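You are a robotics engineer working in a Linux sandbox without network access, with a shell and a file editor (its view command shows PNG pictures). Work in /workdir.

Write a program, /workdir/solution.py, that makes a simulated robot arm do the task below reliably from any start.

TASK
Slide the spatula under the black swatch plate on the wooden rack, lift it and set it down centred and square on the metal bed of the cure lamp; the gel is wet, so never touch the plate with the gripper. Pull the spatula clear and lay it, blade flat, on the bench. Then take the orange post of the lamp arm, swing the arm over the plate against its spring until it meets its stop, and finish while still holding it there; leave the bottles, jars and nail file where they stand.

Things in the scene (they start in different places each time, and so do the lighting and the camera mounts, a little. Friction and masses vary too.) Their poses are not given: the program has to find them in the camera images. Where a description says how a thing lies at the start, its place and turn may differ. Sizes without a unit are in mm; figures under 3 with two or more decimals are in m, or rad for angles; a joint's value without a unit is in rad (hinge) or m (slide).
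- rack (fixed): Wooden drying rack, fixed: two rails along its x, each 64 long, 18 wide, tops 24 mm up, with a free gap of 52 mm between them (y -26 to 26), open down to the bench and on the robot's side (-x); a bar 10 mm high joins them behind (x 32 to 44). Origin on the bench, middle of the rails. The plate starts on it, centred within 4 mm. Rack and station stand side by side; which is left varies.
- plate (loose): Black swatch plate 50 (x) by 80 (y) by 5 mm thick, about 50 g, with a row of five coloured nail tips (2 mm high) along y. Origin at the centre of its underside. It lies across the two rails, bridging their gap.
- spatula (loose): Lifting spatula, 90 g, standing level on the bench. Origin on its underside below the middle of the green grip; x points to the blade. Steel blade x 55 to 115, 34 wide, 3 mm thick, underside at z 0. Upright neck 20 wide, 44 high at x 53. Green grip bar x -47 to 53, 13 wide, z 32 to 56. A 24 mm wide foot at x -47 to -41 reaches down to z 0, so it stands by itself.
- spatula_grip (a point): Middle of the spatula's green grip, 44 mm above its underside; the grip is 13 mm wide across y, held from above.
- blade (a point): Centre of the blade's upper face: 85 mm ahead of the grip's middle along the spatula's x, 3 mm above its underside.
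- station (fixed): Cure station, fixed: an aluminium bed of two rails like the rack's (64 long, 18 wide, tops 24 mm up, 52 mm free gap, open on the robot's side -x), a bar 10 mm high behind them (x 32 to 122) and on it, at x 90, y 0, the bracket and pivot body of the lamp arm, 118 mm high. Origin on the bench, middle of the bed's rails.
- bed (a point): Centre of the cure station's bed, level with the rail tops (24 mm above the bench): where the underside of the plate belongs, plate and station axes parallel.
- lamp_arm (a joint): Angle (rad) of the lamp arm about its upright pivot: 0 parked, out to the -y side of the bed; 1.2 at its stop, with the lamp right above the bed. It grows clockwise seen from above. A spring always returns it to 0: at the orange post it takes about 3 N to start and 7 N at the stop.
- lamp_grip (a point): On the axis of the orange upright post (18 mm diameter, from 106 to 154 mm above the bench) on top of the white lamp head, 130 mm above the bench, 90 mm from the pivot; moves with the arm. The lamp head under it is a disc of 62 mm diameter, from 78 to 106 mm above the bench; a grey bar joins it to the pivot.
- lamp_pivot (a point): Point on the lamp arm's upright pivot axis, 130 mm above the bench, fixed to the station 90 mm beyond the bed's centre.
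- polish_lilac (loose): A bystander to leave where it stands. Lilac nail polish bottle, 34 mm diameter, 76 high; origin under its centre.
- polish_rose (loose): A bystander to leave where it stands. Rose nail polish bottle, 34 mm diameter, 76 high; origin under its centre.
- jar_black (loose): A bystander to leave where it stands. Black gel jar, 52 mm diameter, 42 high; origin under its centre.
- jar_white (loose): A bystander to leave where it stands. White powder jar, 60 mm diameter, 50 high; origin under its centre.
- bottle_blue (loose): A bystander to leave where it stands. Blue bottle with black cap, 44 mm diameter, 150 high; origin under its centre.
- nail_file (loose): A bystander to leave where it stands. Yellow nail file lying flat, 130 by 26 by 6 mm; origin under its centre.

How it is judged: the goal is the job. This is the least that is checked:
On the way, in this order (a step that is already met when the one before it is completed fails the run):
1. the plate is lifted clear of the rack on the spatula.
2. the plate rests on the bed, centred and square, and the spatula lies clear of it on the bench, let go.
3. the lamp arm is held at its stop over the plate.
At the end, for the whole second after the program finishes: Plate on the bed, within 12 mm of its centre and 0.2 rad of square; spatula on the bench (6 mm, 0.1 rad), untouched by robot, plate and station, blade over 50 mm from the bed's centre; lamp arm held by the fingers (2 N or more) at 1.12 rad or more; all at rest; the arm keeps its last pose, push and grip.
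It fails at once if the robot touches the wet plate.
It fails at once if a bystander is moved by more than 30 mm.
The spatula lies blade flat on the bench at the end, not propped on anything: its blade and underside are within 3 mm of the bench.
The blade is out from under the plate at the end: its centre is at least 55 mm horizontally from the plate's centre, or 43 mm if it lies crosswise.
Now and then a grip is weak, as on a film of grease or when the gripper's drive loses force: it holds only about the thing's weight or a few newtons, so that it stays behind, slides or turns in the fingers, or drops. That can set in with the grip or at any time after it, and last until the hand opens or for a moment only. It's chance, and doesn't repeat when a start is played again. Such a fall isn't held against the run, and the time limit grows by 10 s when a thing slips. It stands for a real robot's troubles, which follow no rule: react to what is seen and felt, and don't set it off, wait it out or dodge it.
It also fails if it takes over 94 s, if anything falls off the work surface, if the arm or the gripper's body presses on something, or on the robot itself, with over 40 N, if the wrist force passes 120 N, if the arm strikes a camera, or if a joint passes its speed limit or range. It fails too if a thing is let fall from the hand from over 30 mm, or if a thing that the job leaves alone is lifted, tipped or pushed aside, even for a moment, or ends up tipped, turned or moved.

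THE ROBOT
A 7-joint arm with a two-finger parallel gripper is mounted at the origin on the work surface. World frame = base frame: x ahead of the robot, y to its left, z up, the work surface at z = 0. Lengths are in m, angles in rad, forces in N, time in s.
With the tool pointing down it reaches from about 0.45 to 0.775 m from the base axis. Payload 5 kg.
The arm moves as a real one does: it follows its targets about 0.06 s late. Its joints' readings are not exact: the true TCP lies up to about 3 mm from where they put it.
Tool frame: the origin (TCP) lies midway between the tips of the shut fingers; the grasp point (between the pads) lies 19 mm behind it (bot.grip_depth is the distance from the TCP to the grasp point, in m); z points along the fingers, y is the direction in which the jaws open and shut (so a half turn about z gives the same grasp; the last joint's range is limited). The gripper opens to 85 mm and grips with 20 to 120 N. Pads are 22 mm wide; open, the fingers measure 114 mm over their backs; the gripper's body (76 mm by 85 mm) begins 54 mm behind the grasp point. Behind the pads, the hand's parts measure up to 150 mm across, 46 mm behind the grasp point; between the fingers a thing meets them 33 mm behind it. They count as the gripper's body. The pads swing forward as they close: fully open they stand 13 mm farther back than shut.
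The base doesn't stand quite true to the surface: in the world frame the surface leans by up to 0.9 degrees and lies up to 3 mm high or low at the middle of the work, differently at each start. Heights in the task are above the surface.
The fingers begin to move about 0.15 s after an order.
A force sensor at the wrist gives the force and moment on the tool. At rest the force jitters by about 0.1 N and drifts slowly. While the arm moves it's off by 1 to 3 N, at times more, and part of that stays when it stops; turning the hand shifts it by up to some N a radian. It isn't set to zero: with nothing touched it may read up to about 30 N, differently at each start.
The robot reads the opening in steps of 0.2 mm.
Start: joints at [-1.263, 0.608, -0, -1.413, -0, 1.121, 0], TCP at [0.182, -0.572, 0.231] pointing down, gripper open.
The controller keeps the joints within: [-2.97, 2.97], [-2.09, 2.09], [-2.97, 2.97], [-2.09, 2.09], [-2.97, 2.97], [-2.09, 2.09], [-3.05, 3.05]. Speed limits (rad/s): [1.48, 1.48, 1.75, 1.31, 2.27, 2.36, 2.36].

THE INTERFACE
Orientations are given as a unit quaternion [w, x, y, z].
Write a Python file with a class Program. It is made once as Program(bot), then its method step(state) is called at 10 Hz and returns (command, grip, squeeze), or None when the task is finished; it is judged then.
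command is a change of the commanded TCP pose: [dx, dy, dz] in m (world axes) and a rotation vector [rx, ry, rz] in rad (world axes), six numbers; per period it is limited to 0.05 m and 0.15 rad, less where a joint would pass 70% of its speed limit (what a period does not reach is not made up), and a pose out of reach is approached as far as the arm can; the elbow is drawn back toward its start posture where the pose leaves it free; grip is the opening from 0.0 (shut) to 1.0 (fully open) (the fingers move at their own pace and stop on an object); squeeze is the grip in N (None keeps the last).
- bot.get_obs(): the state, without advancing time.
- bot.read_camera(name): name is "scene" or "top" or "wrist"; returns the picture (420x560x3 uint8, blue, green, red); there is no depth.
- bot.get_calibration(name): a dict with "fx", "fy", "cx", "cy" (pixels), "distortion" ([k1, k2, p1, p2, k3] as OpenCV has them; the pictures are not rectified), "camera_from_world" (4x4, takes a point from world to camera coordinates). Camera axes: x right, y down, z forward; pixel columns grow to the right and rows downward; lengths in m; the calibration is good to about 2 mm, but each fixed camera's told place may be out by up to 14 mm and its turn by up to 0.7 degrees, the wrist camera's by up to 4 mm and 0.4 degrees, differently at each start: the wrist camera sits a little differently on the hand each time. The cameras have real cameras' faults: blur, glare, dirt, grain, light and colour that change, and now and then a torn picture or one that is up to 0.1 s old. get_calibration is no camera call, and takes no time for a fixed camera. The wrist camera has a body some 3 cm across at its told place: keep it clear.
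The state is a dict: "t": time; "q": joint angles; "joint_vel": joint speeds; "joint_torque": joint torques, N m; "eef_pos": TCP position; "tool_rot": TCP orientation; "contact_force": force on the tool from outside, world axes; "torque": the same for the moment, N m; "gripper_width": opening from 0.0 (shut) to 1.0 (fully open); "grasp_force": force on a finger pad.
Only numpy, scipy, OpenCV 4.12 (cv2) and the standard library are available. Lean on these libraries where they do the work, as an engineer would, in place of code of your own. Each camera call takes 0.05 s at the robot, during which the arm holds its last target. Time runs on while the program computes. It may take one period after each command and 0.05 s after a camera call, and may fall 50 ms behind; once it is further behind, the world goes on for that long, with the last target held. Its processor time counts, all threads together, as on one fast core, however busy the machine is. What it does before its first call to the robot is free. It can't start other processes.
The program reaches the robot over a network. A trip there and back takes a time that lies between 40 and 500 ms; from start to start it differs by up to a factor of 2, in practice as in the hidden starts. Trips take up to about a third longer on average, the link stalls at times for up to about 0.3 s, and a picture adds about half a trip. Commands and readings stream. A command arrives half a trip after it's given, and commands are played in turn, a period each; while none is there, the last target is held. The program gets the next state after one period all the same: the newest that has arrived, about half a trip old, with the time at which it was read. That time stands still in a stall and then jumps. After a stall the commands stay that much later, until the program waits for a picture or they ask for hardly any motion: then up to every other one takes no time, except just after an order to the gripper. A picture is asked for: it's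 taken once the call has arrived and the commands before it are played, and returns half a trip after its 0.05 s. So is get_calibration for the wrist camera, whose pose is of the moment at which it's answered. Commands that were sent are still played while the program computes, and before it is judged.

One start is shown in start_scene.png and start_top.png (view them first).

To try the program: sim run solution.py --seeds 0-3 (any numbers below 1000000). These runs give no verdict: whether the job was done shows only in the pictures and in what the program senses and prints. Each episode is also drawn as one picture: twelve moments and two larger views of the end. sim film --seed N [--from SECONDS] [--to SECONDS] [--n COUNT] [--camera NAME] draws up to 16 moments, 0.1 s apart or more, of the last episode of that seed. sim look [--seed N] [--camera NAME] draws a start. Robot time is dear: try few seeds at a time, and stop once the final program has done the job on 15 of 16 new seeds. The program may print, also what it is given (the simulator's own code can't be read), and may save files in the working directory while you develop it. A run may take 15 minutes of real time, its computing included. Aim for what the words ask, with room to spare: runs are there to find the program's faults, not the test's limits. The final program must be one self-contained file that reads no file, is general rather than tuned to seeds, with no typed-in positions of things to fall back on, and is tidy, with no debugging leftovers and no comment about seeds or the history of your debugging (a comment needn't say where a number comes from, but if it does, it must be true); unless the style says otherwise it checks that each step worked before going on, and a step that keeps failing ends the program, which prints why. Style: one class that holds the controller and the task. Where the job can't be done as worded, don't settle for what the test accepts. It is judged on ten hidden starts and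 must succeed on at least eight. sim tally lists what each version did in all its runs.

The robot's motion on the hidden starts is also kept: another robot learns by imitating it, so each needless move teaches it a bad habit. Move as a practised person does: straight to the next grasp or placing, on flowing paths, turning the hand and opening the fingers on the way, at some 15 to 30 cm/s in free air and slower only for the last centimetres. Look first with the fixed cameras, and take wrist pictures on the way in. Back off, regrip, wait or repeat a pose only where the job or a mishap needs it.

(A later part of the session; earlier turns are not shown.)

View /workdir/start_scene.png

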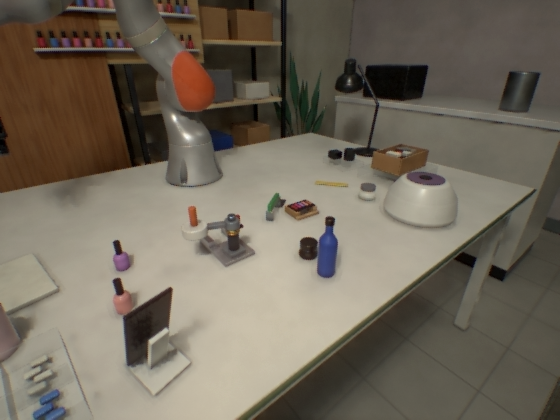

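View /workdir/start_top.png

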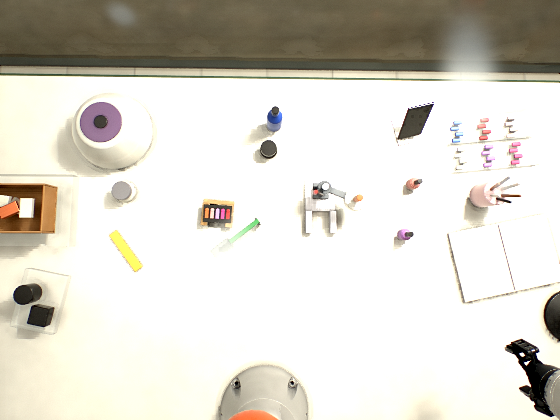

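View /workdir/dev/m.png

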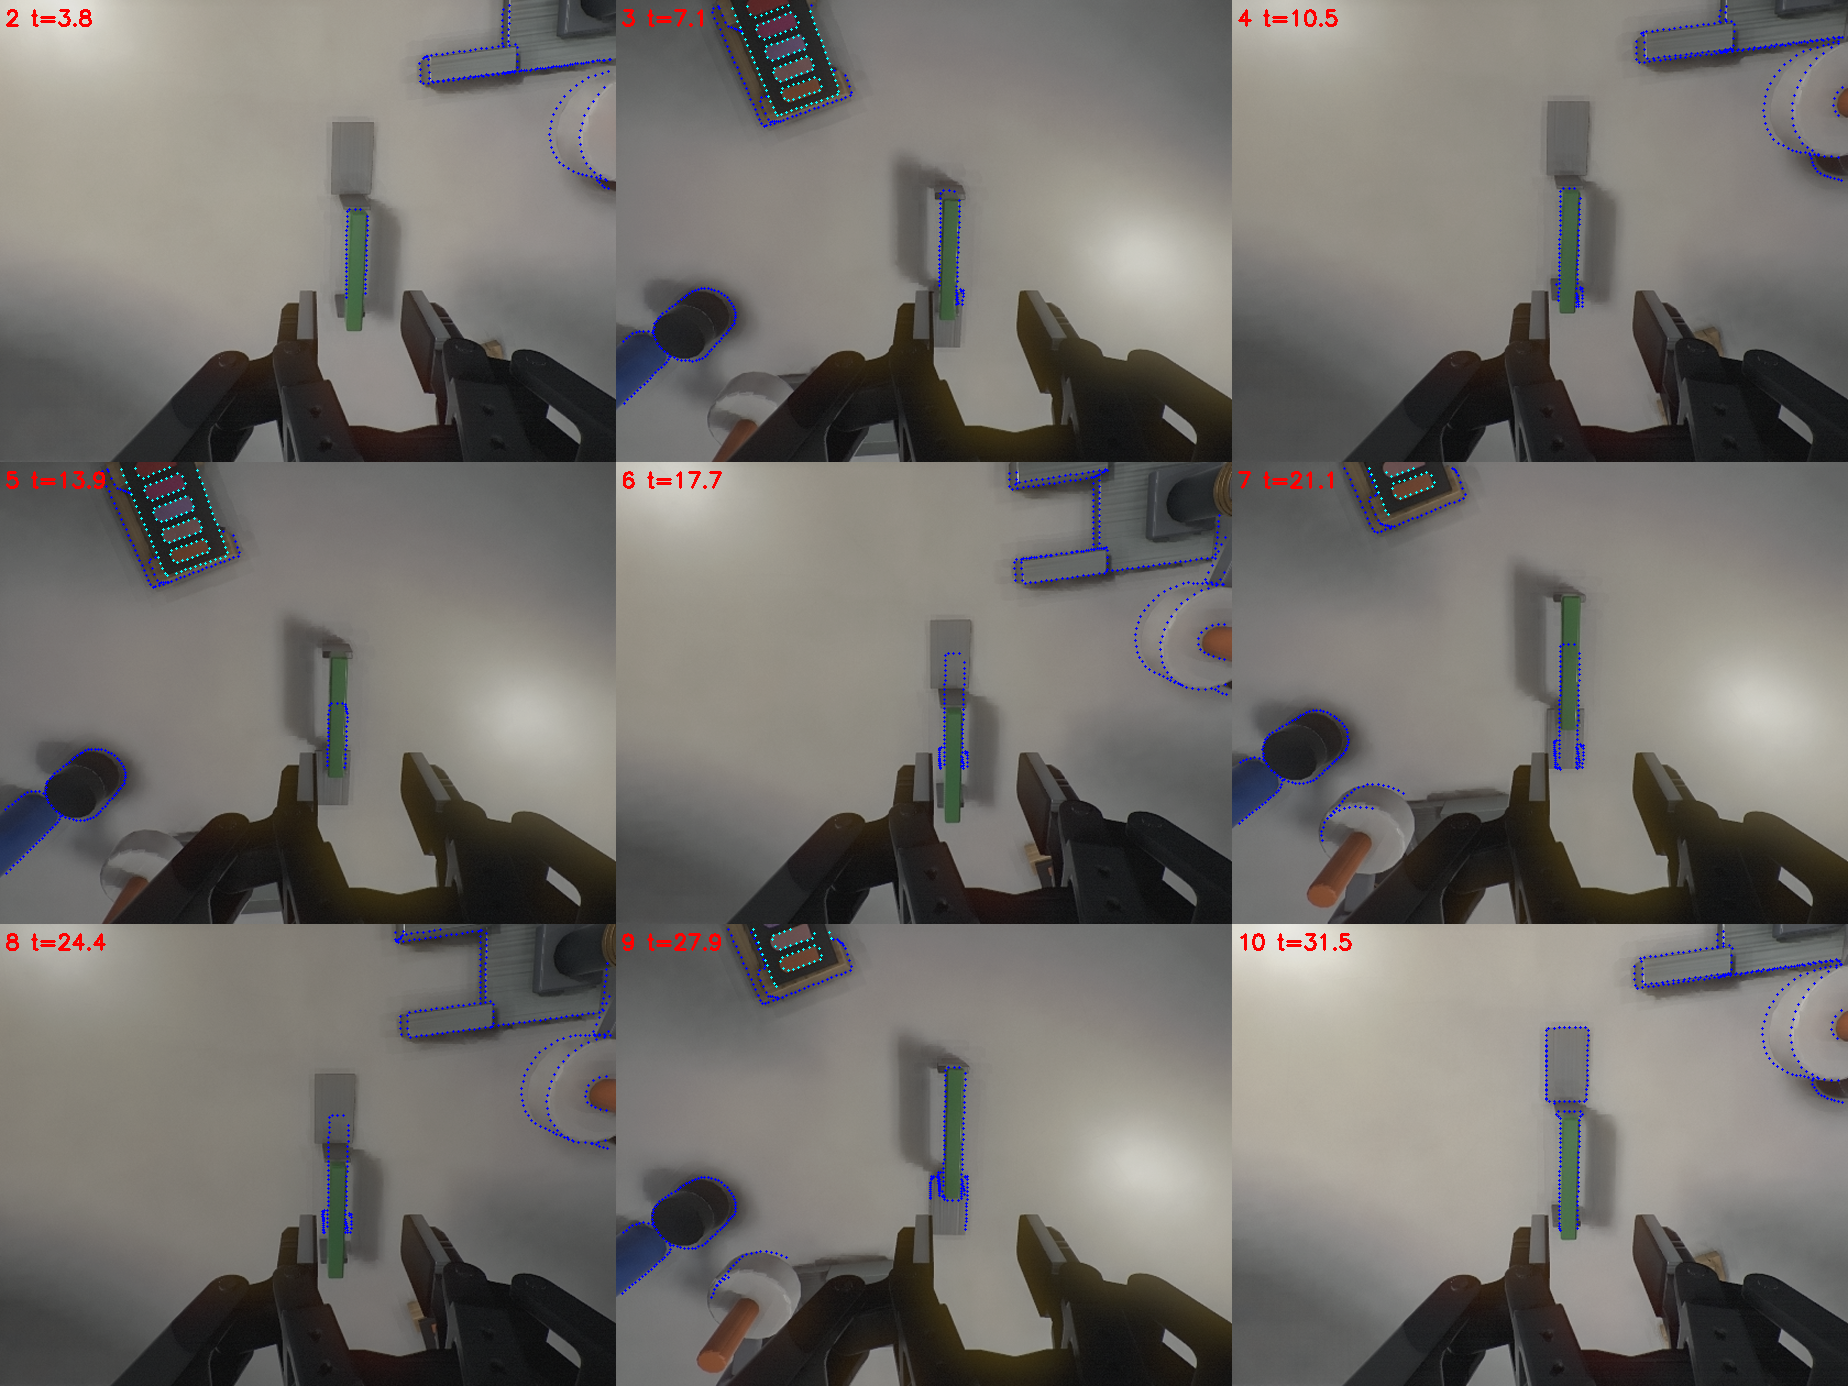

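```bash
cd /workdir; python3 dev/show.py -1 pics 11 13 14 17
```

View /workdir/dev/m.png

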